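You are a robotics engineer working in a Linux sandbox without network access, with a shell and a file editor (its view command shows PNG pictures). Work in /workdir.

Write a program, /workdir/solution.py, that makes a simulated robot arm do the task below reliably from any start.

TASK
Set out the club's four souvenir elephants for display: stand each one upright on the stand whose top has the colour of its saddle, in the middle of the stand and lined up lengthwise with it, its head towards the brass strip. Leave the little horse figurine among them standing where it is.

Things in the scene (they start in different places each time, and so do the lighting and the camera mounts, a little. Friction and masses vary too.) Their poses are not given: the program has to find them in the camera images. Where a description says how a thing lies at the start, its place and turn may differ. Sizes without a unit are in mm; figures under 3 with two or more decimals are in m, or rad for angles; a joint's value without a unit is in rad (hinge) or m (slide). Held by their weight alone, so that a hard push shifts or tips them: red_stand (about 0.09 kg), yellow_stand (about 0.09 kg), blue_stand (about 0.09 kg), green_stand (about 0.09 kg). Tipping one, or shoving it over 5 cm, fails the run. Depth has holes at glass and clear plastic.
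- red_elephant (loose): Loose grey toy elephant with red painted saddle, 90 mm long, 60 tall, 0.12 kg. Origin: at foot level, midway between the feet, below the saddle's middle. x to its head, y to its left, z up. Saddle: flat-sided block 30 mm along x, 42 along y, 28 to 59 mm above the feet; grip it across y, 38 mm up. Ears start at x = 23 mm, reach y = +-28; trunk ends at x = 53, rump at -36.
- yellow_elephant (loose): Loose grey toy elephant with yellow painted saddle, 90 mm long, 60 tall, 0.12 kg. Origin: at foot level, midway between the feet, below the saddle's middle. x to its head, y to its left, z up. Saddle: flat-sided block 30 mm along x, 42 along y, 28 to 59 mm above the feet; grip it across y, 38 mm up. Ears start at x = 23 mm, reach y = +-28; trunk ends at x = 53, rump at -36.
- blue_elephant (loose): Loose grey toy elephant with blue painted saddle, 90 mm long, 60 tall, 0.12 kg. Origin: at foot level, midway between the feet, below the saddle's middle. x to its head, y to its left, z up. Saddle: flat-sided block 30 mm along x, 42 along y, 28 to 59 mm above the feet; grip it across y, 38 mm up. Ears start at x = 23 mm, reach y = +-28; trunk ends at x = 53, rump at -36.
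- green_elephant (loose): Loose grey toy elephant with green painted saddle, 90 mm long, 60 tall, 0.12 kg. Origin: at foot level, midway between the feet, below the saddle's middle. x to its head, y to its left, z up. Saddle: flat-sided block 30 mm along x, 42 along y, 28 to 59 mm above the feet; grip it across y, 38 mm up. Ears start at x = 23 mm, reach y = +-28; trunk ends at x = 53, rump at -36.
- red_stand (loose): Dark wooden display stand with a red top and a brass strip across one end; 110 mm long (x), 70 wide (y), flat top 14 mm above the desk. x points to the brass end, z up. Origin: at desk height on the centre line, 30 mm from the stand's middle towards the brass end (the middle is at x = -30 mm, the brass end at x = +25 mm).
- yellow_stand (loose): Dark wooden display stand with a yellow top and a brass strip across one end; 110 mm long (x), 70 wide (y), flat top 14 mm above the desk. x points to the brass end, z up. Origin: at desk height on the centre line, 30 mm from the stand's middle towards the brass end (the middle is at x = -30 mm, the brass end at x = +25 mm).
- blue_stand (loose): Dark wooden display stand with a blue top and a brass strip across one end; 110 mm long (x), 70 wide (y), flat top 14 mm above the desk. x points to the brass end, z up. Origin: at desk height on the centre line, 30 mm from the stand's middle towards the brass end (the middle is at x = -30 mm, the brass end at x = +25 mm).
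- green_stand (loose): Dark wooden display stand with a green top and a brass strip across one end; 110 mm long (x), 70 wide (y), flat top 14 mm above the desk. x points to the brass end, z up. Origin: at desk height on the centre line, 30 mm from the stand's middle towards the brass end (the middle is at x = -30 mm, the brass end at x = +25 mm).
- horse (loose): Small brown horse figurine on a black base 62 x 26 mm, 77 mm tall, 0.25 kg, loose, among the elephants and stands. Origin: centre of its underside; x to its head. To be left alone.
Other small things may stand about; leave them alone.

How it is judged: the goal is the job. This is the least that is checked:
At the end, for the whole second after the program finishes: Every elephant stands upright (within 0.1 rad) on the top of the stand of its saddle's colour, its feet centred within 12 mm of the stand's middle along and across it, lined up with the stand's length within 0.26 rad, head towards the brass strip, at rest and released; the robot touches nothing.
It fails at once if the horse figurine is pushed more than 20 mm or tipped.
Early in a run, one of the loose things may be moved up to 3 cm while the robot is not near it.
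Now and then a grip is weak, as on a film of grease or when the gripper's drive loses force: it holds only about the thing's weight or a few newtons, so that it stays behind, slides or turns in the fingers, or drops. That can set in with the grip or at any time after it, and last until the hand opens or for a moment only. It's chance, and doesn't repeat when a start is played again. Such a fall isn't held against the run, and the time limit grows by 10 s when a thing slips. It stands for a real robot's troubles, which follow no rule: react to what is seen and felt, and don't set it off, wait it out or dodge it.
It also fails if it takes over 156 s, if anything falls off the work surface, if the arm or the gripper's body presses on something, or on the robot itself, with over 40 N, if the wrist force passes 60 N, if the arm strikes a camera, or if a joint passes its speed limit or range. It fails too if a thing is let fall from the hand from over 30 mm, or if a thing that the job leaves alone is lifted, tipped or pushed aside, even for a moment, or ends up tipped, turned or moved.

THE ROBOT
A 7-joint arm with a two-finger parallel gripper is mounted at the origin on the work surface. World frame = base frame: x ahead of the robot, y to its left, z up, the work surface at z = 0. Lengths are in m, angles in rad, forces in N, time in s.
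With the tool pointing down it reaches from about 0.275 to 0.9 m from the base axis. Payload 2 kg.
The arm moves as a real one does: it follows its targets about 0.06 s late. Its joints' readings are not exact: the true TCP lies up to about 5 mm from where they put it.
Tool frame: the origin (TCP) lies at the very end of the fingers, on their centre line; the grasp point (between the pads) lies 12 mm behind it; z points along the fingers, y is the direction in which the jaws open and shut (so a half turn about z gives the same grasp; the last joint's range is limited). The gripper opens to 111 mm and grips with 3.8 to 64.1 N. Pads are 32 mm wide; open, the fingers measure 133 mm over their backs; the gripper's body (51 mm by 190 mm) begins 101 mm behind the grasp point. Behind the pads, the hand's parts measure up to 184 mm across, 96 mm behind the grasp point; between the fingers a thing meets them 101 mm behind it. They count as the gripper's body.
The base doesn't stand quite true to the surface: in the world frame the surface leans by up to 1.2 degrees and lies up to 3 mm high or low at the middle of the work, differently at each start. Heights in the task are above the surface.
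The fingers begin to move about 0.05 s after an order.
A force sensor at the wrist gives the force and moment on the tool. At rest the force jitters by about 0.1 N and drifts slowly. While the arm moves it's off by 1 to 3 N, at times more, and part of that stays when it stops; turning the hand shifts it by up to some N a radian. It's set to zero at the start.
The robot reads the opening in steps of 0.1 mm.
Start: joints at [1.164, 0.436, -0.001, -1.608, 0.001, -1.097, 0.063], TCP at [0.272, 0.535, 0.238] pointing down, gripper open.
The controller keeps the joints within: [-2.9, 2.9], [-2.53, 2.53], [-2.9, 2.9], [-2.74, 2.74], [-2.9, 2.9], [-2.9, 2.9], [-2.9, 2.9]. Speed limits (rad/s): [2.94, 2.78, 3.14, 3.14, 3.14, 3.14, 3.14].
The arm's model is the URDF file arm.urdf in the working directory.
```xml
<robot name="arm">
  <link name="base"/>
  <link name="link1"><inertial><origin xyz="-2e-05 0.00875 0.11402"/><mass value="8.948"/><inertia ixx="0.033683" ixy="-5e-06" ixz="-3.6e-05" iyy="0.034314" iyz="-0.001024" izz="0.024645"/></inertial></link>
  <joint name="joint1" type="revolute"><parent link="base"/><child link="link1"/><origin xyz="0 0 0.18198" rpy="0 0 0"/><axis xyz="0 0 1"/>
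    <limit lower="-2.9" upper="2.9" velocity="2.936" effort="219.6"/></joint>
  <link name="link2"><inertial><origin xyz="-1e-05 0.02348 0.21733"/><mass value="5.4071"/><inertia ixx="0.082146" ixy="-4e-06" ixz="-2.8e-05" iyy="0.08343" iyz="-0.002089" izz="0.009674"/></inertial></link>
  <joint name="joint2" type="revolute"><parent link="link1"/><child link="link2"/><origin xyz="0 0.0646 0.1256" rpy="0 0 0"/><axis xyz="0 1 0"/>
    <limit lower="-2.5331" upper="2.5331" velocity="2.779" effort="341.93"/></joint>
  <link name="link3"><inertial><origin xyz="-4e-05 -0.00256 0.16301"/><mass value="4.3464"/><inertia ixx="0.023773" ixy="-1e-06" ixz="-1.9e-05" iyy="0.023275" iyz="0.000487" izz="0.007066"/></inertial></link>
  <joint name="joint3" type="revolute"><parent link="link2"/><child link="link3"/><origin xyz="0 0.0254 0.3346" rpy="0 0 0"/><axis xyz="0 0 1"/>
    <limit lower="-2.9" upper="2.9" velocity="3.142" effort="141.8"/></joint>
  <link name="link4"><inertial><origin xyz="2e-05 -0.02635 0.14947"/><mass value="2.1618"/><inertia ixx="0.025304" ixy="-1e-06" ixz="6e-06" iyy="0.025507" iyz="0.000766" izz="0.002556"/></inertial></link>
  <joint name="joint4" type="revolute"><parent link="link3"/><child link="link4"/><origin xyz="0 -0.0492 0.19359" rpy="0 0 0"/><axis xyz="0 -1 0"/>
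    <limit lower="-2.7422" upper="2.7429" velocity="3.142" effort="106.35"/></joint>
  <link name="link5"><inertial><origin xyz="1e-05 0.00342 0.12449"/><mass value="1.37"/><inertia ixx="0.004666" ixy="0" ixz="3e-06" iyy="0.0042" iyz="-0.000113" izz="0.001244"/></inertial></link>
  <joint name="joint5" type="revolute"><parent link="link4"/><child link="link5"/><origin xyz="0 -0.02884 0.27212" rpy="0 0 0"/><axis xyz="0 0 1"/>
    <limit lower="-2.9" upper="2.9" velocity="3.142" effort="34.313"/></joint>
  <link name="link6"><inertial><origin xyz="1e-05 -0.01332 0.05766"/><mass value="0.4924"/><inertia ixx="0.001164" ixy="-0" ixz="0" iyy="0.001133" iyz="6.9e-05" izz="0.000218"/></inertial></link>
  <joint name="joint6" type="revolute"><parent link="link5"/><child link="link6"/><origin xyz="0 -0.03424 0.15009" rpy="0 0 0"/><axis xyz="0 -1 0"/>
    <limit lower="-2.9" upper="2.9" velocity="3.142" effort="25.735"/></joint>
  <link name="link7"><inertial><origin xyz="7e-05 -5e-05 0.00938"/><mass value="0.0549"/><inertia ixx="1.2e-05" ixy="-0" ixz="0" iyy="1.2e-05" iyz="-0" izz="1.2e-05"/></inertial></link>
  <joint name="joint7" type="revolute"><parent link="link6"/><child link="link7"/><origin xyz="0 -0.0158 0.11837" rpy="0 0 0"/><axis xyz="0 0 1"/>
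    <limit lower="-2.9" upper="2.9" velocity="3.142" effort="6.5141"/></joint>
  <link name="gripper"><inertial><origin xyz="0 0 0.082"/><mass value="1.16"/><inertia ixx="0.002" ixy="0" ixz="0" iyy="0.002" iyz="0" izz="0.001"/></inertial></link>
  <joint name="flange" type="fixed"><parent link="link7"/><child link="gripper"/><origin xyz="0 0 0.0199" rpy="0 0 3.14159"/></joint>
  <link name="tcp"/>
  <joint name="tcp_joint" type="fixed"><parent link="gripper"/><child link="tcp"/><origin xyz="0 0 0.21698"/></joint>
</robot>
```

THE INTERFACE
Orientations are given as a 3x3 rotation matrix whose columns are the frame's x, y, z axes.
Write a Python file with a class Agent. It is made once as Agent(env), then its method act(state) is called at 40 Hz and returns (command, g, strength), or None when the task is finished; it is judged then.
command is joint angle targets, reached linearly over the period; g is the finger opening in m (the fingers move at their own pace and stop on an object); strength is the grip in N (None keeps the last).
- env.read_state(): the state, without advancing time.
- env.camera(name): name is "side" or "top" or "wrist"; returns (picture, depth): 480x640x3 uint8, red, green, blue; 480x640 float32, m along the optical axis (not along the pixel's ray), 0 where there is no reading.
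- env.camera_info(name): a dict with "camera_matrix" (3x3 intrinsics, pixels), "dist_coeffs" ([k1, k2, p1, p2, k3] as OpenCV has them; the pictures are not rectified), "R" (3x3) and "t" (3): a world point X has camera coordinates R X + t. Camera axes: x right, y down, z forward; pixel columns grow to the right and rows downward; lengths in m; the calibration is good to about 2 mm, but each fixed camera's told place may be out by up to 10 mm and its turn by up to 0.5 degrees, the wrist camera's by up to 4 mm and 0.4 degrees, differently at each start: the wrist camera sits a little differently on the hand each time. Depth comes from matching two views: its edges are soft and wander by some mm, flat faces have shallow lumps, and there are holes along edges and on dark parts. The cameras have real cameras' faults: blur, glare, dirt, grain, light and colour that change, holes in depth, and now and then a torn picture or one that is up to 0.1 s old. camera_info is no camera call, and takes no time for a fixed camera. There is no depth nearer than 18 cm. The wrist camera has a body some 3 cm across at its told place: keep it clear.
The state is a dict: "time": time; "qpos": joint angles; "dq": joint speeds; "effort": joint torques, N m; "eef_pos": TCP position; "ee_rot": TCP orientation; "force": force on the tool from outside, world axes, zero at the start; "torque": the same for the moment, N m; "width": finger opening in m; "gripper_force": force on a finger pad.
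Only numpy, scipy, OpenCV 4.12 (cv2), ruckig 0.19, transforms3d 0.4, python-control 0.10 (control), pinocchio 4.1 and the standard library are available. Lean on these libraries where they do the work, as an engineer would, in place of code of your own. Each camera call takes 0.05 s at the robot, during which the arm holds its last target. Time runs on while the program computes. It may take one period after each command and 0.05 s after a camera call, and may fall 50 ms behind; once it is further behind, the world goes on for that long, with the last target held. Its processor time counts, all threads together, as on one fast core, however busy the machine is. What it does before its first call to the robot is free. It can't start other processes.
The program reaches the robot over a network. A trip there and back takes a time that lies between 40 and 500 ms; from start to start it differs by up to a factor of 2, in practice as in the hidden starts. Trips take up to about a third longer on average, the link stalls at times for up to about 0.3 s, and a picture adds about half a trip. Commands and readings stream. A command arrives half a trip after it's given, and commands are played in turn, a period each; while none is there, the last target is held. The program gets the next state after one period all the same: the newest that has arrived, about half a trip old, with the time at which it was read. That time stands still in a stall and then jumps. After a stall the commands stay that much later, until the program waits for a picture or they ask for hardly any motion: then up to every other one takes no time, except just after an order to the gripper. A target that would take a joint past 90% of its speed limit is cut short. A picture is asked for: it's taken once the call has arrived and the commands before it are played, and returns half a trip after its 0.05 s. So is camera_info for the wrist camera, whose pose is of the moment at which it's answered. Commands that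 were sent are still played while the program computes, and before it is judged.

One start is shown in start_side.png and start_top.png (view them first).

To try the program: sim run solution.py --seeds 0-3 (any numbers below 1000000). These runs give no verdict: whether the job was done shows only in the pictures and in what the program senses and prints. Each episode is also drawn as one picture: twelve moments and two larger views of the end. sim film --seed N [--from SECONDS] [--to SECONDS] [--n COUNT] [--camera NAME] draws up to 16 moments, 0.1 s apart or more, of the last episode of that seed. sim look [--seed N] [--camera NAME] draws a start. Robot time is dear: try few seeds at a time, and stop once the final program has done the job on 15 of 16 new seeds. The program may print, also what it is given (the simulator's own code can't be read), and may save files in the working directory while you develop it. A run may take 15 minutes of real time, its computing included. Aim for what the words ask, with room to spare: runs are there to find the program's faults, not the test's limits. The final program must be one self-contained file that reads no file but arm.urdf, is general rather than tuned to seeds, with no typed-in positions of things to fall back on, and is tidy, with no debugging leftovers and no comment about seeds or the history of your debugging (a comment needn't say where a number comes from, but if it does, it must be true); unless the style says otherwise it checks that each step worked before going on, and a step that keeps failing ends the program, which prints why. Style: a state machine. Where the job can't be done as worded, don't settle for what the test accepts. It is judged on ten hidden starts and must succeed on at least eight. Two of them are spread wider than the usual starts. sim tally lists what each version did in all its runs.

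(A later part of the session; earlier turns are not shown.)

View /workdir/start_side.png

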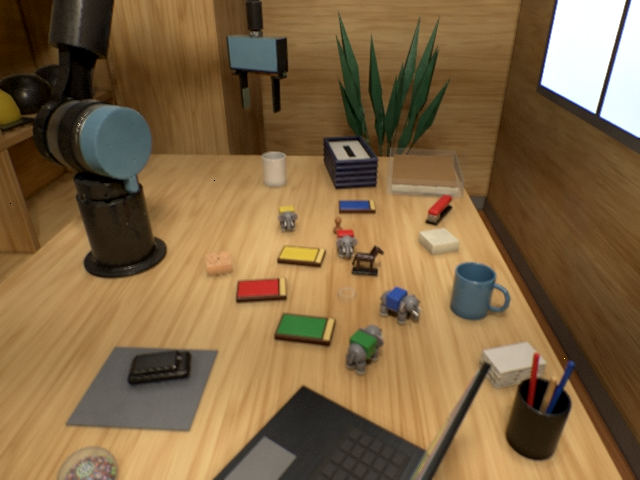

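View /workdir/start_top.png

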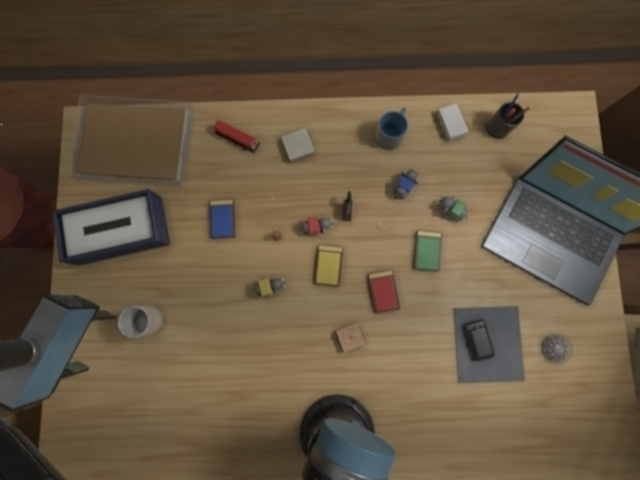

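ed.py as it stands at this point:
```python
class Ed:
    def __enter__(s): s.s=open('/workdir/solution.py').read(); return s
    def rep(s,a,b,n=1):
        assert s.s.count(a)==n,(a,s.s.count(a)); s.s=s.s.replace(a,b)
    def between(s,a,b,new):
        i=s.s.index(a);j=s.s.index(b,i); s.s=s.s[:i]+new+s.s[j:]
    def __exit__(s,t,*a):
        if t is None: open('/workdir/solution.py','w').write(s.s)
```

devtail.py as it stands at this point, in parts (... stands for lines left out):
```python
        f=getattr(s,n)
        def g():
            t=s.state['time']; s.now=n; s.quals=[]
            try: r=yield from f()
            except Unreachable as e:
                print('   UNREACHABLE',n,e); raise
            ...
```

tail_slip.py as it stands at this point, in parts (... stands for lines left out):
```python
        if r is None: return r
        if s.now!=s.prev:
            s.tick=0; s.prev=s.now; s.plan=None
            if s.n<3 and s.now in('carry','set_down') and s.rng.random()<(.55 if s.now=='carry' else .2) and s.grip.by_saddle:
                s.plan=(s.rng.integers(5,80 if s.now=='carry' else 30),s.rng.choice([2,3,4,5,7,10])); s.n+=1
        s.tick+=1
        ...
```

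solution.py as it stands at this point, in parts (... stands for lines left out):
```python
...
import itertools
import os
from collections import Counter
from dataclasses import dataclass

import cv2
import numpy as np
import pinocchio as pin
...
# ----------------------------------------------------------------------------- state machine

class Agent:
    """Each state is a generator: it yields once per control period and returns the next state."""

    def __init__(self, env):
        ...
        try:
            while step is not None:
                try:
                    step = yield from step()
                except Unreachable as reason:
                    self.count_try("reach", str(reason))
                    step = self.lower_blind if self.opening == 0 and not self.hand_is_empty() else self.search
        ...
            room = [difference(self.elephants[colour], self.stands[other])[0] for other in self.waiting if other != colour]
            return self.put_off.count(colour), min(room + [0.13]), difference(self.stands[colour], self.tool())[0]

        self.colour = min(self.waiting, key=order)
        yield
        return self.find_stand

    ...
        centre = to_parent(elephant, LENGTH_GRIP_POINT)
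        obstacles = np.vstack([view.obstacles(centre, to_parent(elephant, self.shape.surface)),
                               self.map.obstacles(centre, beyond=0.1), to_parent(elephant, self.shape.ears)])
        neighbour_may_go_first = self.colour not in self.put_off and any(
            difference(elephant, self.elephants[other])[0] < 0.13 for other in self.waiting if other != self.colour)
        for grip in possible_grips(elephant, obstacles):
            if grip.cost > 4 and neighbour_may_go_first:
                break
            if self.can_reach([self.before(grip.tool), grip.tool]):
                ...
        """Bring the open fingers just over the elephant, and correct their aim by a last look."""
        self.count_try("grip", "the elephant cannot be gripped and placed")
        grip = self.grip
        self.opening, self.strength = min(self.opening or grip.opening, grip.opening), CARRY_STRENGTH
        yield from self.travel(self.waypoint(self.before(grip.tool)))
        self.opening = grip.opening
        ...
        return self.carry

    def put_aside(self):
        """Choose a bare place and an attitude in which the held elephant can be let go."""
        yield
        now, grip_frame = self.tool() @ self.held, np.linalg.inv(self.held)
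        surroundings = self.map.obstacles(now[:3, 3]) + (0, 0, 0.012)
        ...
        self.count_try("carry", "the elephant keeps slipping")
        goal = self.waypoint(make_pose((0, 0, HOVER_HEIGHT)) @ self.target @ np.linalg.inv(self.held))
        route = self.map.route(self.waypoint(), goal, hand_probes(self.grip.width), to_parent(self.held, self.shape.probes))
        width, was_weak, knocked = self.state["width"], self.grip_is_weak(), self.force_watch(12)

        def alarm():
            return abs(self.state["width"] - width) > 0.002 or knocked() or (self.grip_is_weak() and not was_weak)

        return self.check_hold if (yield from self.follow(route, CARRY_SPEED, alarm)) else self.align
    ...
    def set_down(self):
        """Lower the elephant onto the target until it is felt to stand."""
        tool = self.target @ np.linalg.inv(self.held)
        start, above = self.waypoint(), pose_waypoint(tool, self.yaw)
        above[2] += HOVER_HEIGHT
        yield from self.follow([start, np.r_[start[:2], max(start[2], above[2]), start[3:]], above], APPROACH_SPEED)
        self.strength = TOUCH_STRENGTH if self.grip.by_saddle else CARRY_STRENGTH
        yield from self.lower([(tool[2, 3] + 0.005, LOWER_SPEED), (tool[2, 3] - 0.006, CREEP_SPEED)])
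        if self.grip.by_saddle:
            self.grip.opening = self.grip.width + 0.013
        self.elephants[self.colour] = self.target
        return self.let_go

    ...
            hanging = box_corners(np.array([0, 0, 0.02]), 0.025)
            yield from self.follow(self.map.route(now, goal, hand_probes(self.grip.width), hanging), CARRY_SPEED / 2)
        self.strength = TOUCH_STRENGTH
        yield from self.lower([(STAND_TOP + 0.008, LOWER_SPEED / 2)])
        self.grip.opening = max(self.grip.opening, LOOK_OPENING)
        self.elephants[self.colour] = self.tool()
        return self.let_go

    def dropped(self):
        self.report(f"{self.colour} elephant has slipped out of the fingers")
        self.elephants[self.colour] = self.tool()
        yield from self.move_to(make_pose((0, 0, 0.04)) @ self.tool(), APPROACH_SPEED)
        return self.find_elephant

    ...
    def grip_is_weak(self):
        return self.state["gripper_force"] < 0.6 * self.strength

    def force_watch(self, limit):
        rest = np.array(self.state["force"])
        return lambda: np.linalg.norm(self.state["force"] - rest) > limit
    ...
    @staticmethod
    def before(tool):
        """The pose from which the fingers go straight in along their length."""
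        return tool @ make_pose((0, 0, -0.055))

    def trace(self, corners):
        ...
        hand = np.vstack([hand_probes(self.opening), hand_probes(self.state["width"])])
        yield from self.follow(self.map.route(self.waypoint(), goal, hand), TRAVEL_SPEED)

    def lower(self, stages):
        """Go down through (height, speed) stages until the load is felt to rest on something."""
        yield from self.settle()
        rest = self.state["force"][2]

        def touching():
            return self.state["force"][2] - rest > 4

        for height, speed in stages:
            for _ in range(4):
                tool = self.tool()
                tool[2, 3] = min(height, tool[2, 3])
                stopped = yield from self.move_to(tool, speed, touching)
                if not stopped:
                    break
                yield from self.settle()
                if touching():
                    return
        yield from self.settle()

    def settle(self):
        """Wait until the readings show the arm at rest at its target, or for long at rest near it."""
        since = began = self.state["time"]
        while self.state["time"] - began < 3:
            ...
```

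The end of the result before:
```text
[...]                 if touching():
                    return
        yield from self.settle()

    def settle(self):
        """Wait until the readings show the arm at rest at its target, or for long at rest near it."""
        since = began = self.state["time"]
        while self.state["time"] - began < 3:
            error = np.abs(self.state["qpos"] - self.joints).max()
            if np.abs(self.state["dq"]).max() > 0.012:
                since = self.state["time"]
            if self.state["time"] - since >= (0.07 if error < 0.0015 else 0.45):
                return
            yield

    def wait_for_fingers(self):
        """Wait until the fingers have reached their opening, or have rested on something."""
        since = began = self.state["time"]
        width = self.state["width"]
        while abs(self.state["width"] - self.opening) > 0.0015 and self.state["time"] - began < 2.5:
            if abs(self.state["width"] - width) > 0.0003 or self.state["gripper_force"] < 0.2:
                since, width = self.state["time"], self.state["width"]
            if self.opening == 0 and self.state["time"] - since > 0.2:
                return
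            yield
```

```bash
cd /workdir; python - <<'EOF'
from ed import Ed
with Ed() as e:
    e.between("    def lower(self, stages):","    def settle(self):",'''    def lower(self, stages):
        """Go down through (height, speed) stages until the load is felt to rest or is gone."""
        yield from self.settle()
        rest = self.state["force"][2]

        def touching():
            return self.state["force"][2] - rest > 4

        for height, speed in stages:
            for _ in range(4):
                if touching() or self.hand_is_empty():
                    return
                tool, losing = self.tool(), self.width_watch()
                tool[2, 3] = min(height, tool[2, 3])
                if not (yield from self.move_to(tool, speed, lambda: touching() or losing())):
                    break
                yield from self.settle()
                if losing():
                    yield from self.wait_for_fingers()
        yield from self.settle()

''')
    e.rep('''    def force_watch(self, limit):''','''    def width_watch(self):
        width = self.state["width"]
        return lambda: abs(self.state["width"] - width) > 0.0008 or self.hand_is_empty()

    def force_watch(self, limit):''')
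    e.rep('''        width, was_weak, knocked = self.state["width"], self.grip_is_weak(), self.force_watch(12)
''','''        losing, knocked, was_weak = self.width_watch(), self.force_watch(12), self.grip_is_weak()
''')
    e.rep('''return abs(self.state["width"] - width) > 0.002 or knocked() or''','''return losing() or knocked() or''')
    e.rep('''        yield from self.lower([(tool[2, 3] + 0.005, LOWER_SPEED), (tool[2, 3] - 0.006, CREEP_SPEED)])
        if self.grip.by_saddle:
            self.grip.opening = self.grip.width + 0.013
''','''        nearly_down = tool[2, 3] + 0.005
        stages = [(nearly_down, LOWER_SPEED), (tool[2, 3] - 0.006, CREEP_SPEED)]
        if self.grip.by_saddle:
            # Were it to drop now, the fingers would shut and meet its saddle: pass that height slowly.
            saddle = self.target[2, 3] + FEET_TO_SADDLE
            stages = [(max(saddle + 0.003, nearly_down), LOWER_SPEED),
                      (max(saddle - 0.003, nearly_down), CREEP_SPEED)] + stages
            self.grip.opening = self.grip.width + 0.013
        yield from self.lower(stages)
        if self.hand_is_empty():
            return self.dropped
''')
    e.rep("""        start, above = self.waypoint(), pose_waypoint(tool, self.yaw)
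        above[2] += HOVER_HEIGHT
""","""        start, above = self.waypoint(), pose_waypoint(tool, self.yaw)
        above[2] += HOVER_HEIGHT
""")
    e.rep("""                tool, losing = self.tool(), self.width_watch()
                tool[2, 3] = min(height, tool[2, 3])
""","""                tool, losing = self.tool(), self.width_watch()
                if tool[2, 3] < height + 0.001:
                    break
                tool[2, 3] = height
""")
    e.rep("""LOWER_SPEED / 2)])
""","""LOWER_SPEED / 4)])
        if self.hand_is_empty():
            return self.dropped
""")
    e.rep('''slipped out of the fingers")
        self.elephants[self.colour] = self.tool()
''','''slipped out of the fingers")
        self.elephants[self.colour], self.held = self.tool(), None
''')
    e.rep("min(self.opening or grip.opening, grip.opening)","min(self.opening, grip.opening)")
    e.rep("make_pose((0, 0, -0.055))","make_pose((0, 0, -0.063))")
    e.rep("""        neighbour_may_go_first = self.colour not in self.put_off and any(
            difference(elephant, self.elephants[other])[0] < 0.13 for other in self.waiting if other != self.colour)
""","""        neighbour_may_go_first = self.colour not in self.put_off and any(
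            difference(elephant, self.elephants[other])[0] < 0.13
            for other in self.waiting if other != self.colour and other not in self.put_off)
""")
    e.rep("""        self.colour = min(self.waiting, key=order)
        yield
""","""        self.colour = min(self.waiting, key=order)
""")
    e.rep('''can be let go."""
        yield
''','''can be let go."""
''')
    e.rep("""                    step = yield from step()
""","""                    outcome = step()
                    step = (yield from outcome) if isinstance(outcome, GeneratorType) else outcome
""")
    e.rep("from dataclasses import dataclass\n","from dataclasses import dataclass\nfrom types import GeneratorType\n")
    e.rep('''"""Each state is a generator: it yields once per control period and returns the next state."""''','''"""Each state returns the next one; those that take time yield once per control period."""''')
s=open('devtail.py').read().replace("try: r=yield from f()","try:\n                r=f()\n                if isinstance(r,GeneratorType): r=yield from r");open('devtail.py','w').write(s)
s=open('tail_slip.py').read().replace("(.55 if s.now=='carry' else .2)","(.3 if s.now=='carry' else .45)").replace("else 30)","else 45)");open('tail_slip.py','w').write(s)
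EOF
cat solution.py devtail.py tail_topple.py > dev.py; cat solution.py devtail.py tail_slip.py > dev2.py; rm logs/*; sim run dev.py --seeds 9 > a.txt; sim run dev2.py --seeds 11-13 > b.txt; cat a.txt b.txt | cut -c1-190
```

```text
seed 9: ran (143.88 s, 2.13 s of it while the program computed)
  peaks (forces smoothed over 0.04 s; joint_speed as a share of its limit): {'wrist_N': 20.72, 'joint_speed': 0.52}
  printed:
          0.0 survey 1.2s [-0.22, 0.62, 0.67, 0.61, 0.5, -0.12, -0.1, 0.0] {'red': ([0.348, 0.362], 0.82, [0.647, 0.076], 0.09), 'yellow': ([0.457, -0.3], 1.55, [0.633, -0.277], 0.22), 'gree
          1.2 choose 0.0s  
          1.2 find_stand 3.7s  
          4.9 find_elephant 2.1s [0.84, 0.85] clear 0.0068 cost 0.0 open 0.066 e [0.5189 0.0975 0.    ] [0. 0. 1.]
    LAYING 0.013714732750394237 1
          7.0 approach 3.5s [0.81] 
         10.5 take 2.5s  held [-0.0199 -0.0113  0.015 ] pitch -0.014 w 0.0815
         13.0 check_hold 1.1s [0.76] held [-0.0207 -0.0126  0.0141] pitch -0.014 w 0.0815
         14.1 put_aside 0.0s  
         14.1 carry 2.5s  zmax 0.071 q [ 0.69  0.62 -0.12 -2.2  -1.03 -0.52 -0.75]
         16.6 align 0.5s [0.84] held [-0.0206 -0.0126  0.0142] pitch -0.014 w 0.0815
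         17.1 set_down 3.7s  err [ 0.0011 -0.0007 -0.0021] F [-3.8  3.5 18.7] desk [-0.8, 0.7, -0.7, -1.4, -1.4, -1.5, -3.3]
         20.8 let_go 1.3s  
      24.5 s  green elephant leans by 1.57 rad
         22.1 find_elephant 2.4s [-0.13, -0.1, 0.81] clear 0.0081 cost 20.0 open 0.083 e [0.5125 0.0949 0.0231] [ 0.1672 -0.9859  0.0054]
         24.5 approach 2.2s [0.83] 
         26.7 take 2.7s  held [-0.0001  0.0294 -0.0066] pitch -0.170 w 0.0591
         29.4 check_hold 1.1s [0.82] held [-0.0008  0.0301 -0.0061] pitch -0.160 w 0.0591
         30.6 put_aside 0.0s  
         30.6 carry 0.7s  zmax 0.063 q [ 0.36  0.61 -0.01 -1.9  -0.09 -0.78 -0.38]
         31.3 align 1.1s [0.82] held [-0.0008  0.03   -0.006 ] pitch -0.163 w 0.0591
         32.4 set_down 3.2s  err [ 0.     -0.0011 -0.002 ] F [-1.2 -2.8  9.5] desk [-1.6, -3.3, -0.6, -1.4, -1.4, -1.4, -2.0]
         35.6 let_go 1.2s  
      38.8 s  green elephant leans by 1.57 rad
         36.9 find_elephant 1.9s [-0.13, -0.08, 0.81] clear 0.0109 cost 12.0 open 0.108 e [0.5169 0.0931 0.0231] [ 0.1712 -0.9852  0.0044]
         38.8 approach 4.0s [0.86, 0.87] 
         42.8 take 2.9s  held [-0.019  -0.0115  0.0114] pitch -0.125 w 0.0819
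         45.7 check_hold 1.0s [0.78] held [-0.0203 -0.0118  0.0113] pitch -0.127 w 0.0819
         46.8 put_aside 0.0s  
         46.8 carry 3.1s  zmax 0.070 q [-0.3   0.98  0.4  -1.47  0.21 -1.53 -2.57]
         49.8 align 1.1s [0.74] held [-0.0204 -0.0116  0.0114] pitch -0.127 w 0.0819
         50.9 set_down 3.7s  err [-0.0001  0.0001 -0.0016] F [ 2.4 -0.8 12. ] desk [-1.8, -0.5, -3.3, -3.3, -3.3, -2.9, -0.8]
         54.6 let_go 1.2s  
         55.8 find_elephant 4.0s [0.84, 0.84] clear 0.0068 cost 0.0 open 0.066 e [0.4762 0.0763 0.0001] [0. 0. 1.]
         59.8 approach 1.7s [0.84] 
         61.5 take 2.7s  held [0.0001 0.     0.0302] pitch 0.000 w 0.0421
         64.3 check_hold 1.1s [0.9] held [-0.0008 -0.0005  0.031 ] pitch 0.004 w 0.0421
         65.3 carry 1.5s  zmax 0.080 q [-0.04  0.41 -0.   -2.19  0.   -0.55 -0.1 ]
         66.8 align 0.8s [0.9] held [-0.0007 -0.0004  0.031 ] pitch 0.004 w 0.0421
         67.6 set_down 4.3s  err [-0.0005 -0.0002  0.0005] F [-4.   2.3 17.6] desk [-2.7, -0.1, 0.5, -0.3, -0.3, -0.5, 1.0]
         71.9 let_go 1.2s  
      74.6 s  green elephant placed: -0.5 mm along, -0.6 mm across, turned +0.02 rad
         73.1 find_elephant 1.5s [0.85, 0.85] 
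         74.6 choose 0.0s  
         74.6 find_stand 2.3s  
         76.8 find_elephant 2.7s [0.82, 0.82] clear 0.0068 cost 0.0 open 0.066 e [0.3395 0.3606 0.    ] [0. 0. 1.]
         79.5 approach 1.8s [0.83] 
         81.3 take 2.7s  held [0.0001 0.     0.0302] pitch 0.000 w 0.0419
         84.1 check_hold 1.1s [0.82] held [-0.0006 -0.0006  0.0306] pitch 0.002 w 0.0419
         85.2 carry 3.7s  zmax 0.077 q [ 0.17  0.69  0.   -1.62  0.   -0.83  0.04]
         88.9 align 0.8s [0.9] held [-0.0008 -0.0006  0.0307] pitch 0.005 w 0.0419
         89.6 set_down 4.4s  err [ 0.0002 -0.0001 -0.0006] F [-3.7  0.9 17. ] desk [0.3, -2.5, -3.6, -4.1, -4.1, -4.2, -3.0]
         94.0 let_go 1.2s  
      96.7 s  red elephant placed: +0.7 mm along, -0.4 mm across, turned +0.01 rad
         95.2 find_elephant 1.5s [0.83, 0.83] 
         96.7 choose 0.0s  
         96.7 find_stand 2.4s  
         99.1 find_elephant 3.2s [0.86, 0.86] clear 0.0068 cost 0.0 open 0.066 e [ 0.6803 -0.0925  0.0001] [0. 0. 1.]
        102.3 approach 1.9s [0.84] 
        104.2 take 2.6s  held [-0.0001  0.      0.0299] pitch 0.000 w 0.0419
        106.8 check_hold 1.0s [0.88] held [-0.0007 -0.0004  0.0306] pitch 0.004 w 0.0419
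        107.8 carry 5.0s  zmax 0.109 q [ 0.63  0.68  0.   -1.64  0.   -0.82  0.6 ]
        112.8 align 0.7s [0.86] held [-0.0007 -0.0004  0.0307] pitch 0.006 w 0.0419
        113.5 set_down 4.3s  err [ 0.0002  0.0001 -0.0005] F [-3.3 -1.2 15.6] desk [-2.7, -3.3, -0.7, -0.6, -0.6, -0.9, -3.8]
        117.9 let_go 1.2s  
     120.5 s  blue elephant placed: +0.1 mm along, -0.0 mm across, turned +0.01 rad
        119.1 find_elephant 1.5s [0.83, 0.83] 
        120.5 choose 0.0s  
        120.5 find_stand 3.8s  
        124.3 find_elephant 2.5s [0.83, 0.83] clear 0.0068 cost 0.0 open 0.066 e [ 0.4411 -0.2842 -0.    ] [0. 0. 1.]
        126.8 approach 1.9s [0.84] 
        128.7 take 2.7s  held [-0.0001  0.      0.0299] pitch 0.000 w 0.0419
        131.4 check_hold 1.2s [0.85] held [-0.0006 -0.0006  0.0302] pitch 0.008 w 0.0419
        132.6 carry 2.0s  zmax 0.082 q [-0.36  0.75 -0.   -1.49  0.   -0.9  -0.59]
        134.6 align 0.7s [0.74] held [-0.0007 -0.0005  0.0303] pitch 0.008 w 0.0419
        135.3 set_down 4.3s  err [ 0.0004  0.     -0.0006] F [-2.4  3.8 18. ] desk [-3.1, -0.0, 1.6, 1.1, 1.1, 1.3, -0.4]
        139.7 let_go 1.2s  
     142.3 s  yellow elephant placed: +1.2 mm along, +1.7 mm across, turned +0.00 rad
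        140.9 find_elephant 1.4s [0.8, 0.8] 
        142.3 choose 0.0s  
     142.3 s  all four elephants stand on their stands
    log /workdir/logs/1799219131_32690.pkl
seed 9 drawn, picture: /workdir/pics/film_13_9.png
1 run
seed 11: ran (151.19 s, 2.21 s of it while the program computed)
  peaks (forces smoothed over 0.04 s; joint_speed as a share of its limit): {'wrist_N': 19.79, 'joint_speed': 0.53}
  printed:
          0.0 survey 6.6s [-0.07, 0.63, 0.6, 0.0, 0.0, 0.69, 0.78, 0.78] {'red': ([0.578, -0.221], 1.26, [0.598, 0.173], 0.01), 'yellow': ([0.523, 0.033], 1.25, [0.299, -0.268], -0.05), 'gre
          6.6 choose 0.0s  
          6.6 find_stand 2.8s  
          9.3 find_elephant 2.2s [0.81, 0.81] clear 0.0068 cost 0.0 open 0.066 e [ 0.4122 -0.209   0.    ] [0. 0. 1.]
         11.5 approach 1.5s [0.83] 
         13.1 take 2.7s  held [-0.      0.      0.0303] pitch 0.000 w 0.0420
         15.8 check_hold 1.2s [0.91] held [-0.0009 -0.0006  0.031 ] pitch 0.001 w 0.0420
         17.0 carry 2.3s  zmax 0.083 q [-0.5   0.72 -0.   -1.54 -0.   -0.86 -0.66]
         19.3 align 0.9s [0.9] held [-0.0007 -0.0003  0.0312] pitch -0.002 w 0.0420
         20.1 set_down 4.4s  err [-0.0001 -0.0001 -0.0007] F [-2.1  4.1 17.2] desk [3.0, 0.6, 2.8, 2.5, 2.5, 2.0, -0.1]
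         24.6 let_go 1.2s  
      27.2 s  blue elephant placed: +0.1 mm along, -0.7 mm across, turned -0.00 rad
         25.7 find_elephant 1.5s [0.8, 0.82] 
         27.2 choose 0.0s  
         27.2 find_stand 2.5s  
         29.7 find_elephant 2.7s [0.85, 0.85] clear 0.0068 cost 0.0 open 0.066 e [ 0.5387  0.0369 -0.0001] [0. 0. 1.]
         32.4 approach 1.8s [0.82] 
         34.2 take 2.9s  held [-0.      0.      0.0302] pitch 0.000 w 0.0420
         37.1 check_hold 1.0s [0.9] held [-0.001  -0.0003  0.0308] pitch 0.007 w 0.0420
    INJECT 38.7 carry (np.int64(23), np.int64(4)) [0.5194 0.0267 0.0683]
         38.1 carry 1.1s  zmax 0.070 q [ 0.03  0.46 -0.   -2.12 -0.01 -0.55 -0.98]
         39.3 check_hold 1.1s  
      40.3 s  yellow elephant has slipped out of the fingers
         40.3 dropped 0.7s  
      44.1 s  yellow elephant leans by 1.57 rad
         41.0 find_elephant 3.1s [-0.14, -0.14, 0.78, -0.18, -0.19, 0.75] clear 0.0108 cost 12.0 open 0.108 e [ 0.5172 -0.0273  0.0233] [ 0.1673  0.9859 -0.0028]
         44.1 approach 4.1s [0.85] 
         48.1 take 2.5s  held [ 0.0189 -0.0111  0.0106] pitch -0.127 w 0.0827
         50.6 check_hold 1.0s [0.84] held [ 0.0191 -0.0112  0.0101] pitch -0.128 w 0.0827
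         51.6 put_aside 0.0s  
         51.6 carry 4.8s  zmax 0.068 q [ 1.13  1.18 -0.71 -2.32  0.73  0.45 -2.32]
         56.5 align 0.9s [0.85] held [ 0.0193 -0.0113  0.01  ] pitch -0.128 w 0.0827
         57.3 set_down 3.4s  err [ 0.0013 -0.0009 -0.0009] F [-2.6  2.3 11.1] desk [-2.6, -2.0, -2.6, -2.9, -2.9, -2.9, -4.6]
         60.7 let_go 1.3s  
         62.0 find_elephant 4.6s [0.84, 0.84] clear 0.0068 cost 0.0 open 0.066 e [ 0.5028 -0.0273 -0.0001] [0. 0. 1.]
         66.7 approach 1.6s [0.84] 
         68.3 take 2.7s  held [0.0002 0.     0.0302] pitch 0.000 w 0.0420
         71.0 check_hold 1.0s [0.9] held [-0.0004 -0.0003  0.031 ] pitch 0.003 w 0.0420
         72.0 carry 2.9s  zmax 0.075 q [-0.66  0.38  0.   -2.27  0.02 -0.48 -0.66]
         74.9 align 0.6s [0.88] held [-0.0004 -0.0002  0.031 ] pitch 0.004 w 0.0420
         75.5 set_down 4.8s  err [ 0.     -0.0001 -0.0021] F [-0.3  4.4 19.5] desk [-6.2, -7.5, -4.5, -5.0, -5.0, -5.3, -2.1]
         80.4 let_go 1.2s  
      83.1 s  yellow elephant placed: +0.2 mm along, -0.9 mm across, turned +0.00 rad
         81.5 find_elephant 1.6s [0.84, 0.84] 
         83.1 choose 0.0s  
         83.1 find_stand 3.3s  
         86.4 find_elephant 3.0s [0.73, 0.73, 0.73] clear 0.0068 cost 0.0 open 0.066 e [ 0.6016 -0.2411 -0.0001] [0. 0. 1.]
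         89.5 approach 1.8s [0.83] 
         91.3 take 2.6s  held [0.0001 0.     0.0299] pitch 0.000 w 0.0420
         93.9 check_hold 1.0s [0.88] held [-0.0002 -0.0006  0.0307] pitch 0.005 w 0.0420
    INJECT 95.7 carry (np.int64(28), np.int64(5)) [ 0.5882 -0.2133  0.0934]
         94.9 carry 1.3s  zmax 0.093 q [-0.19  0.56 -0.   -1.84 -0.   -0.72 -1.45]
         96.2 check_hold 1.1s  
      97.2 s  red elephant has slipped out of the fingers
         97.2 dropped 0.7s  
         97.9 find_elephant 3.2s [0.8, 0.8, 0.82, 0.82] clear 0.0068 cost 0.0 open 0.066 e [ 0.5824 -0.1991 -0.0001] [0. 0. 1.]
        101.1 approach 2.0s [0.83] 
        103.1 take 2.6s  held [0.   0.   0.03] pitch -0.000 w 0.0420
        105.8 check_hold 1.1s [0.9] held [-0.0003 -0.0002  0.0305] pitch -0.000 w 0.0420
        106.8 carry 3.8s  zmax 0.093 q [ 0.35  0.66 -0.   -1.68 -0.01 -0.78  0.33]
        110.6 align 0.7s [0.91] held [-0.0004 -0.0003  0.0306] pitch 0.003 w 0.0420
        111.3 set_down 4.3s  err [ 0.      0.0004 -0.0008] F [-4.2  1.6 18.3] desk [-2.2, -2.1, -2.6, -2.6, -2.6, -2.7, -3.3]
        115.6 let_go 1.2s  
     118.3 s  red elephant placed: -0.1 mm along, +0.0 mm across, turned +0.01 rad
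        116.8 find_elephant 1.5s [0.83, 0.83] 
        118.3 choose 0.0s  
        118.3 find_stand 2.1s  
        120.4 find_elephant 2.8s [0.79, 0.78] clear 0.0068 cost 0.0 open 0.066 e [ 0.4396  0.1773 -0.0001] [0. 0. 1.]
        123.3 approach 1.8s [0.81] 
        125.1 take 2.7s  held [-0.      0.      0.0303] pitch 0.000 w 0.0420
        127.8 check_hold 1.1s [0.9] held [-0.0008 -0.0001  0.0311] pitch 0.004 w 0.0420
        128.8 carry 2.1s  zmax 0.077 q [ 0.62  0.61 -0.   -1.79 -0.02 -0.72  0.75]
        130.9 align 0.6s [0.92] held [-0.0008 -0.0002  0.0311] pitch 0.002 w 0.0420
    INJECT 132.3 set_down (np.int64(28), np.int64(10)) [0.5113 0.3091 0.0722]
        131.6 set_down 1.6s  err [ 0.0005 -0.0004  0.0296] F [ 0.1 -1.1  9.8] desk [-5.1, -4.7, -2.9, -3.1, -3.1, -3.4, -4.9]
        133.2 let_go 1.3s  
        134.5 find_elephant 1.5s [0.83, 0.85] clear 0.0068 cost 0.0 open 0.066 e [0.4919 0.3088 0.0139] [-0.  0.  1.]
        136.0 approach 1.7s [0.84] 
        137.7 take 2.6s  held [0.0001 0.     0.03  ] pitch -0.000 w 0.0421
        140.3 check_hold 1.1s [0.91] held [-0.0002  0.0001  0.0307] pitch 0.004 w 0.0421
        141.3 carry 0.6s  zmax 0.074 q [ 0.62  0.62 -0.   -1.78 -0.02 -0.74  0.73]
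        141.9 align 0.6s [0.89] held [-0.0003  0.0001  0.0307] pitch 0.007 w 0.0421
        142.5 set_down 4.5s  err [ 0.0007 -0.0001 -0.0012] F [-3.3 -0.3 19.3] desk [-3.4, -4.9, -4.9, -4.8, -4.8, -5.1, -5.0]
        147.0 let_go 1.2s  
     149.7 s  green elephant placed: +0.3 mm along, +0.2 mm across, turned +0.01 rad
        148.2 find_elephant 1.5s [0.83, 0.83] 
        149.7 choose 0.0s  
     149.7 s  all four elephants stand on their stands
    log /workdir/logs/1799219596_3272.pkl
seed 12: ran (152.41 s, 2.38 s of it while the program computed)
  peaks (forces smoothed over 0.04 s; joint_speed as a share of its limit): {'wrist_N': 18.23, 'joint_speed': 0.53}
  printed:
          0.0 survey 0.9s [-0.26, 0.62, 0.64, 0.63, -0.09, 0.63] {'red': ([0.564, 0.125], -0.8, [0.634, -0.185], -0.19), 'yellow': ([0.426, 0.294], 0.58, [0.532, 0.001], 0.16), 'green': ([0.
          0.9 choose 0.0s  
          0.9 find_stand 3.7s  
          4.5 find_elephant 2.2s [0.82, 0.82] clear 0.0068 cost 0.0 open 0.066 e [ 0.5231 -0.1668  0.0003] [-0.  0.  1.]
          6.7 approach 1.5s [0.83] 
          8.2 take 2.6s  held [0.     0.     0.0301] pitch 0.000 w 0.0420
         10.8 check_hold 0.8s [0.85] held [0.0006 0.0001 0.0306] pitch 0.001 w 0.0420
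         11.6 carry 2.7s  zmax 0.084 q [ 0.16  0.72 -0.   -1.54 -0.01 -0.86  0.15]
         14.3 align 0.5s [0.9] held [-0.0018 -0.0002  0.034 ] pitch 0.055 w 0.0419
         14.8 set_down 4.6s  err [ 0.0002  0.0002 -0.0005] F [-3.4  1.5 13.9] desk [2.2, 1.8, 4.1, 4.1, 4.1, 4.0, 2.4]
         19.4 let_go 1.1s  
      21.9 s  green elephant placed: +0.6 mm along, +0.8 mm across, turned -0.01 rad
         20.6 find_elephant 1.3s [0.85, 0.85] 
         21.9 choose 0.0s  
         21.9 find_stand 2.1s  
         24.0 find_elephant 2.5s [0.82, 0.81] clear 0.0068 cost 0.0 open 0.066 e [0.5695 0.1204 0.0003] [-0.  0.  1.]
         26.5 approach 1.8s [0.83] 
         28.3 take 2.6s  held [0.0001 0.     0.0302] pitch 0.000 w 0.0419
         30.9 check_hold 1.0s [0.86] held [ 0.0004 -0.0006  0.0308] pitch -0.001 w 0.0419
    INJECT 32.2 carry (np.int64(11), np.int64(5)) [0.5682 0.1208 0.0718]
         31.9 carry 0.7s  zmax 0.081 q [ 0.21  0.58 -0.   -1.82 -0.01 -0.72  0.89]
         32.6 check_hold 0.9s  
      33.5 s  red elephant has slipped out of the fingers
         33.5 dropped 0.7s  
         34.2 find_elephant 3.0s [0.85, 0.85, 0.85, 0.84] clear 0.0068 cost 0.0 open 0.066 e [0.5577 0.1274 0.0003] [-0.  0.  1.]
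         37.2 approach 2.1s [0.86] 
         39.2 take 2.6s  held [0.0002 0.     0.0301] pitch 0.000 w 0.0419
         41.8 check_hold 0.9s [0.85] held [ 0.0006 -0.0003  0.0305] pitch -0.003 w 0.0419
         42.8 carry 3.3s  zmax 0.109 q [-0.23  0.7   0.   -1.58  0.   -0.84 -0.07]
         46.1 align 0.4s [0.66, 0.66] held [ 0.0006 -0.0005  0.0305] pitch -0.003 w 0.0419
         46.5 set_down 4.3s  err [-0.     -0.     -0.0005] F [-3.8  3.4 17.2] desk [2.1, 2.0, 1.6, 1.6, 1.6, 1.6, 3.7]
         50.7 let_go 1.1s  
      53.3 s  red elephant placed: +0.4 mm along, +0.1 mm across, turned -0.00 rad
         51.9 find_elephant 1.4s [0.85, 0.85] 
         53.3 choose 0.0s  
         53.3 find_stand 2.0s  
         55.3 find_elephant 2.2s [0.87, 0.87] clear 0.0068 cost 0.0 open 0.066 e [0.4277 0.2911 0.0003] [0. 0. 1.]
         57.5 approach 1.7s [0.85] 
         59.2 take 2.6s  held [0.0001 0.     0.0302] pitch 0.000 w 0.0420
         61.8 check_hold 0.8s [0.88] held [-0.0002 -0.0003  0.0306] pitch 0.000 w 0.0420
         62.6 carry 3.8s  zmax 0.109 q [ 0.08  0.56 -0.   -1.89 -0.   -0.68 -0.1 ]
         66.4 align 0.6s [0.88] held [-0.0002 -0.0002  0.0306] pitch 0.001 w 0.0420
         67.0 set_down 4.7s  err [ 0.0004 -0.0001 -0.0019] F [-3.1  3.  17.5] desk [1.6, 1.3, -1.4, -1.7, -1.7, -1.8, 0.7]
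         71.7 let_go 1.1s  
      74.2 s  yellow elephant placed: +0.7 mm along, -0.0 mm across, turned -0.00 rad
         72.8 find_elephant 1.4s [0.84, 0.84] 
         74.2 choose 0.0s  
         74.2 find_stand 2.6s  
         76.8 find_elephant 3.5s [0.85, 0.85] clear 0.0068 cost 0.0 open 0.066 e [0.5828 0.3679 0.0003] [0. 0. 1.]
         80.3 approach 1.6s [0.84] 
         81.9 take 2.5s  held [-0.0002  0.      0.0298] pitch 0.000 w 0.0420
         84.4 check_hold 0.7s [0.85] held [-0.0004 -0.0002  0.0302] pitch -0.000 w 0.0420
    INJECT 87.0 carry (np.int64(74), np.int64(4)) [0.4384 0.241  0.0683]
         85.1 carry 2.3s  zmax 0.070 q [ 0.54  0.44 -0.   -2.16 -0.02 -0.53 -0.88]
         87.4 check_hold 0.8s  
      88.2 s  blue elephant has slipped out of the fingers
         88.2 dropped 0.7s  
         88.9 find_elephant 1.4s [0.85, 0.85] clear 0.0068 cost 0.0 open 0.066 e [0.3988 0.1912 0.0004] [0. 0. 1.]
         90.3 approach 2.0s [0.84] 
         92.3 take 2.6s  held [-0.      0.      0.0303] pitch 0.000 w 0.0419
         94.9 check_hold 0.9s [0.86] held [-0.0002 -0.0003  0.0307] pitch 0.002 w 0.0419
    INJECT 96.2 carry (np.int64(19), np.int64(7)) [0.3863 0.1838 0.068 ]
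         95.8 carry 0.9s  zmax 0.069 q [ 0.47  0.36 -0.   -2.33 -0.02 -0.45 -0.56]
         96.7 check_hold 0.8s  
      97.5 s  blue elephant has slipped out of the fingers
         97.5 dropped 0.7s  
      99.8 s  blue elephant leans by 1.57 rad
         98.2 find_elephant 1.6s [-0.15, -0.15, 0.79] clear 0.0111 cost 12.0 open 0.108 e [0.3319 0.1482 0.0235] [ 0.1703 -0.9854 -0.0012]
         99.8 approach 5.5s [0.76, 0.76] 
       UNREACHABLE take a joint would come too near its limit
        105.3 search 3.3s [-0.12, -0.07, 0.77] 
     110.7 s  blue elephant leans by 1.57 rad
        108.6 find_elephant 2.0s [-0.14, -0.12, 0.79] clear 0.0121 cost 13.2 open 0.108 e [0.3314 0.1478 0.0236] [ 0.167  -0.986  -0.0027]
        110.7 approach 4.8s [0.76, 0.77] 
        115.4 take 3.1s  held [-0.0219 -0.0126  0.0086] pitch -0.136 w 0.0826
        118.5 check_hold 1.4s [0.68, 0.68] held [-0.022  -0.0121  0.0081] pitch -0.138 w 0.0826
        120.0 put_aside 0.0s  
        120.0 carry 4.6s  zmax 0.086 q [ 0.91  1.32 -0.72 -1.46  0.42 -1.7   2.6 ]
        124.5 align 0.9s [0.81] held [-0.0222 -0.0121  0.0084] pitch -0.137 w 0.0826
        125.5 set_down 3.3s  err [-0.0006 -0.0005  0.0004] F [ 2.2  2.4 12.4] desk [-2.8, -3.0, -4.8, -4.8, -4.8, -4.5, -5.8]
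        128.8 let_go 1.2s  
        130.0 find_elephant 5.4s [0.84, 0.84] clear 0.0068 cost 0.0 open 0.066 e [0.3273 0.1351 0.0003] [0. 0. 1.]
        135.4 approach 1.5s [0.84] 
        136.9 take 2.6s  held [-0.      0.      0.0304] pitch 0.000 w 0.0420
        139.5 check_hold 0.9s [0.86] held [-0.0002 -0.0006  0.031 ] pitch 0.004 w 0.0420
        140.4 carry 3.3s  zmax 0.091 q [-0.42  0.4   0.   -2.2   0.   -0.52 -0.61]
        143.7 align 0.5s [0.88] held [ 0.0001 -0.0005  0.0309] pitch -0.002 w 0.0420
        144.2 set_down 4.2s  err [-0.0001 -0.0003 -0.0009] F [-1.5  3.5 17.1] desk [-1.9, -2.1, -0.4, -0.7, -0.7, -0.7, 0.7]
        148.4 let_go 1.1s  
     150.9 s  blue elephant placed: +0.2 mm along, -0.8 mm across, turned +0.00 rad
        149.5 find_elephant 1.4s [0.84, 0.84] 
        150.9 choose 0.0s  
     150.9 s  all four elephants stand on their stands
    log /workdir/logs/1799219602_3273.pkl
seed 13: ran (127.97 s, 1.99 s of it while the program computed)
  peaks (forces smoothed over 0.04 s; joint_speed as a share of its limit): {'wrist_N': 19.69, 'joint_speed': 0.53}
  printed:
          0.0 survey 0.9s [0.71, 0.69, 0.64, -0.12, 0.72] {'red': ([0.542, -0.373], 2.3, [0.454, 0.273], 0.07), 'yellow': ([0.541, -0.036], -1.63, [0.664, -0.057], 0.05), 'green': ([0.592, 0
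          0.9 choose 0.0s  
          0.9 find_stand 2.5s  
          3.4 find_elephant 4.5s [0.83, 0.83] clear 0.0068 cost 0.0 open 0.066 e [ 0.5401 -0.3772 -0.0001] [0. 0. 1.]
          7.8 approach 1.5s [0.86] 
          9.3 take 2.6s  held [-0.0002  0.      0.0299] pitch 0.000 w 0.0420
         11.9 check_hold 1.0s [0.87] held [-0.0005 -0.0001  0.0303] pitch 0.010 w 0.0420
    INJECT 14.3 carry (np.int64(53), np.int64(4)) [ 0.4609 -0.3317  0.0706]
         12.9 carry 2.0s  zmax 0.081 q [-0.56  0.49  0.07 -2.03 -0.04 -0.63 -2.52]
         14.9 check_hold 1.9s  
      16.8 s  red elephant has slipped out of the fingers
         16.8 dropped 0.7s  
         17.5 find_elephant 2.9s [0.84, 0.83, 0.84, 0.83] clear 0.0068 cost 0.0 open 0.066 e [ 0.452  -0.2881 -0.0001] [0. 0. 1.]
         20.4 approach 2.3s [0.85] 
      24.7 s  red: poor grip (42 mm, 7 N)
         22.7 take 2.0s  
         24.7 let_go 1.2s  
         25.9 find_elephant 1.4s [0.84, 0.84] clear 0.0068 cost 0.0 open 0.066 e [ 0.4524 -0.288  -0.0001] [0. 0. 1.]
         27.3 approach 1.5s [0.85] 
         28.8 take 2.6s  held [-0.0001  0.      0.0301] pitch -0.000 w 0.0420
         31.4 check_hold 0.9s [0.87] held [-0.0001 -0.0004  0.0306] pitch 0.002 w 0.0420
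         32.3 carry 5.8s  zmax 0.091 q [ 0.61  0.51  0.   -1.97  0.02 -0.67  0.59]
         38.1 align 0.5s [0.86] held [-0.0002 -0.0003  0.0306] pitch 0.000 w 0.0420
         38.5 set_down 4.4s  err [ 0.0005 -0.     -0.0014] F [-0.6 -1.7 17.3] desk [7.3, 6.3, 7.2, 6.3, 6.3, 6.3, 2.8]
         43.0 let_go 1.2s  
      45.5 s  red elephant placed: +0.5 mm along, -0.3 mm across, turned +0.01 rad
         44.1 find_elephant 1.4s [0.82, 0.83] 
         45.5 choose 0.0s  
         45.5 find_stand 2.0s  
         47.5 find_elephant 1.8s [0.83, 0.84] clear 0.0068 cost 0.0 open 0.066 e [0.6715 0.1169 0.0001] [-0.  0.  1.]
         49.3 approach 1.8s [0.84] 
         51.1 take 2.6s  held [0.0002 0.     0.0299] pitch -0.000 w 0.0420
         53.7 check_hold 0.8s [0.87] held [-0.0003 -0.0001  0.0304] pitch 0.008 w 0.0420
         54.5 carry 1.4s  zmax 0.079 q [ 0.3   0.58  0.   -1.84  0.01 -0.72  0.26]
         55.9 align 0.5s [0.87] held [-0.0005 -0.0001  0.0304] pitch 0.010 w 0.0420
    INJECT 57.3 set_down (np.int64(38), np.int64(3)) [0.5562 0.1364 0.0763]
         56.4 set_down 1.5s  err [0.0006 0.0003 0.0282] F [-0.6  3.4 14. ] desk [1.4, 1.0, 0.1, -0.4, -0.4, -0.6, 0.5]
      57.9 s  blue elephant has slipped out of the fingers
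         57.9 dropped 0.7s  
         58.6 find_elephant 1.4s [0.85, 0.86] clear 0.0068 cost 0.0 open 0.066 e [0.5505 0.1273 0.014 ] [0. 0. 1.]
         59.9 approach 1.9s [0.82] 
         61.8 take 2.5s  held [0.0003 0.     0.03  ] pitch -0.000 w 0.0420
         64.3 check_hold 0.9s [0.86] held [-0.0004 -0.0002  0.0305] pitch 0.006 w 0.0420
         65.2 carry 0.5s  zmax 0.078 q [ 0.3   0.58  0.   -1.84  0.01 -0.72  0.24]
         65.7 align 0.5s [0.87] held [-0.0002 -0.0003  0.0306] pitch -0.001 w 0.0420
         66.1 set_down 0.9s  err [-0.0002 -0.0003  0.0307] F [0.3 0.4 0.1] desk [-0.6, 0.5, 1.1, 0.7, 0.7, 0.6, 0.5]
      67.1 s  blue elephant has slipped out of the fingers
         67.1 dropped 0.7s  
         67.8 find_elephant 1.4s [0.85, 0.85] clear 0.0068 cost 0.0 open 0.066 e [0.5483 0.1304 0.014 ] [-0.  0.  1.]
         69.2 approach 1.9s [0.82] 
         71.1 take 2.5s  held [0.0002 0.     0.0301] pitch -0.000 w 0.0419
         73.7 check_hold 0.9s [0.89] held [-0.0007 -0.0001  0.0306] pitch 0.011 w 0.0419
         74.5 carry 0.4s  zmax 0.079 q [ 0.3   0.58  0.   -1.84  0.01 -0.71  0.26]
         75.0 align 0.4s [0.88] held [-0.0003 -0.      0.0306] pitch 0.003 w 0.0419
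         75.4 set_down 4.1s  err [ 0.0001  0.0001 -0.0005] F [-2.8 -0.1 19.6] desk [0.6, 0.5, 1.1, 0.7, 0.7, 0.6, 0.5]
         79.6 let_go 1.1s  
      82.1 s  blue elephant placed: +0.3 mm along, -0.0 mm across, turned +0.00 rad
         80.7 find_elephant 1.4s [0.82, 0.83] 
         82.1 choose 0.0s  
         82.1 find_stand 2.1s  
         84.2 find_elephant 2.5s [0.83, 0.83] clear 0.0068 cost 0.0 open 0.066 e [ 0.5351 -0.0409 -0.    ] [-0.  0.  1.]
         86.7 approach 1.7s [0.85] 
         88.3 take 2.6s  held [-0.0001  0.      0.0301] pitch 0.000 w 0.0420
         91.0 check_hold 0.9s [0.87] held [ 0.     -0.      0.0306] pitch 0.004 w 0.0420
         91.9 carry 1.7s  zmax 0.080 q [-0.04  0.71  0.   -1.58  0.01 -0.86 -0.06]
         93.6 align 0.6s [0.86] held [-0.0003 -0.0001  0.0307] pitch 0.010 w 0.0420
    INJECT 94.9 set_down (np.int64(29), np.int64(2)) [ 0.6579 -0.0637  0.0756]
         94.2 set_down 3.2s  err [ 0.0016 -0.0002  0.0061] F [-0.6  2.4 17. ] desk [-0.8, -1.3, -1.4, -1.4, -1.4, -1.7, -1.9]
         97.4 let_go 1.1s  
      99.9 s  yellow elephant placed: -0.2 mm along, -0.5 mm across, turned +0.01 rad
         98.6 find_elephant 1.4s [0.85, 0.84] 
         99.9 choose 0.0s  
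         99.9 find_stand 1.8s  
        101.7 find_elephant 3.1s [0.8, 0.83] clear 0.0068 cost 0.0 open 0.066 e [ 0.583   0.3254 -0.    ] [0. 0. 1.]
        104.8 approach 1.8s [0.85] 
        106.6 take 2.6s  held [-0.0003  0.      0.0299] pitch 0.000 w 0.0420
        109.2 check_hold 0.8s [0.9] held [-0.0008 -0.0004  0.0302] pitch 0.008 w 0.0420
        110.0 carry 6.1s  zmax 0.142 q [-0.29  0.72  0.   -1.58  0.02 -0.85 -0.32]
        116.1 align 0.7s [0.87] held [-0.0006 -0.0004  0.0302] pitch 0.004 w 0.0420
        116.8 set_down 3.1s  err [-0.0008 -0.0002  0.004 ] F [-1.1  0.7  5.4] desk [-2.1, -1.3, -8.8, -8.8, -8.8, -8.7, -2.1]
        119.8 let_go 1.1s  
     122.4 s  green elephant placed: -0.9 mm along, -0.9 mm across, turned +0.01 rad
        121.0 find_elephant 1.4s [0.82, 0.83] 
        122.4 choose 0.0s  
        122.4 inspect 4.0s [0.74, 0.77, 0.64, 0.62] 
     126.4 s  all four elephants stand on their stands
    log /workdir/logs/1799219555_3274.pkl
seed 11 drawn, picture: /workdir/pics/film_16_11.png
seed 12 drawn, picture: /workdir/pics/film_16_12.png
seed 13 drawn, picture: /workdir/pics/film_16_13.png
3 run
```

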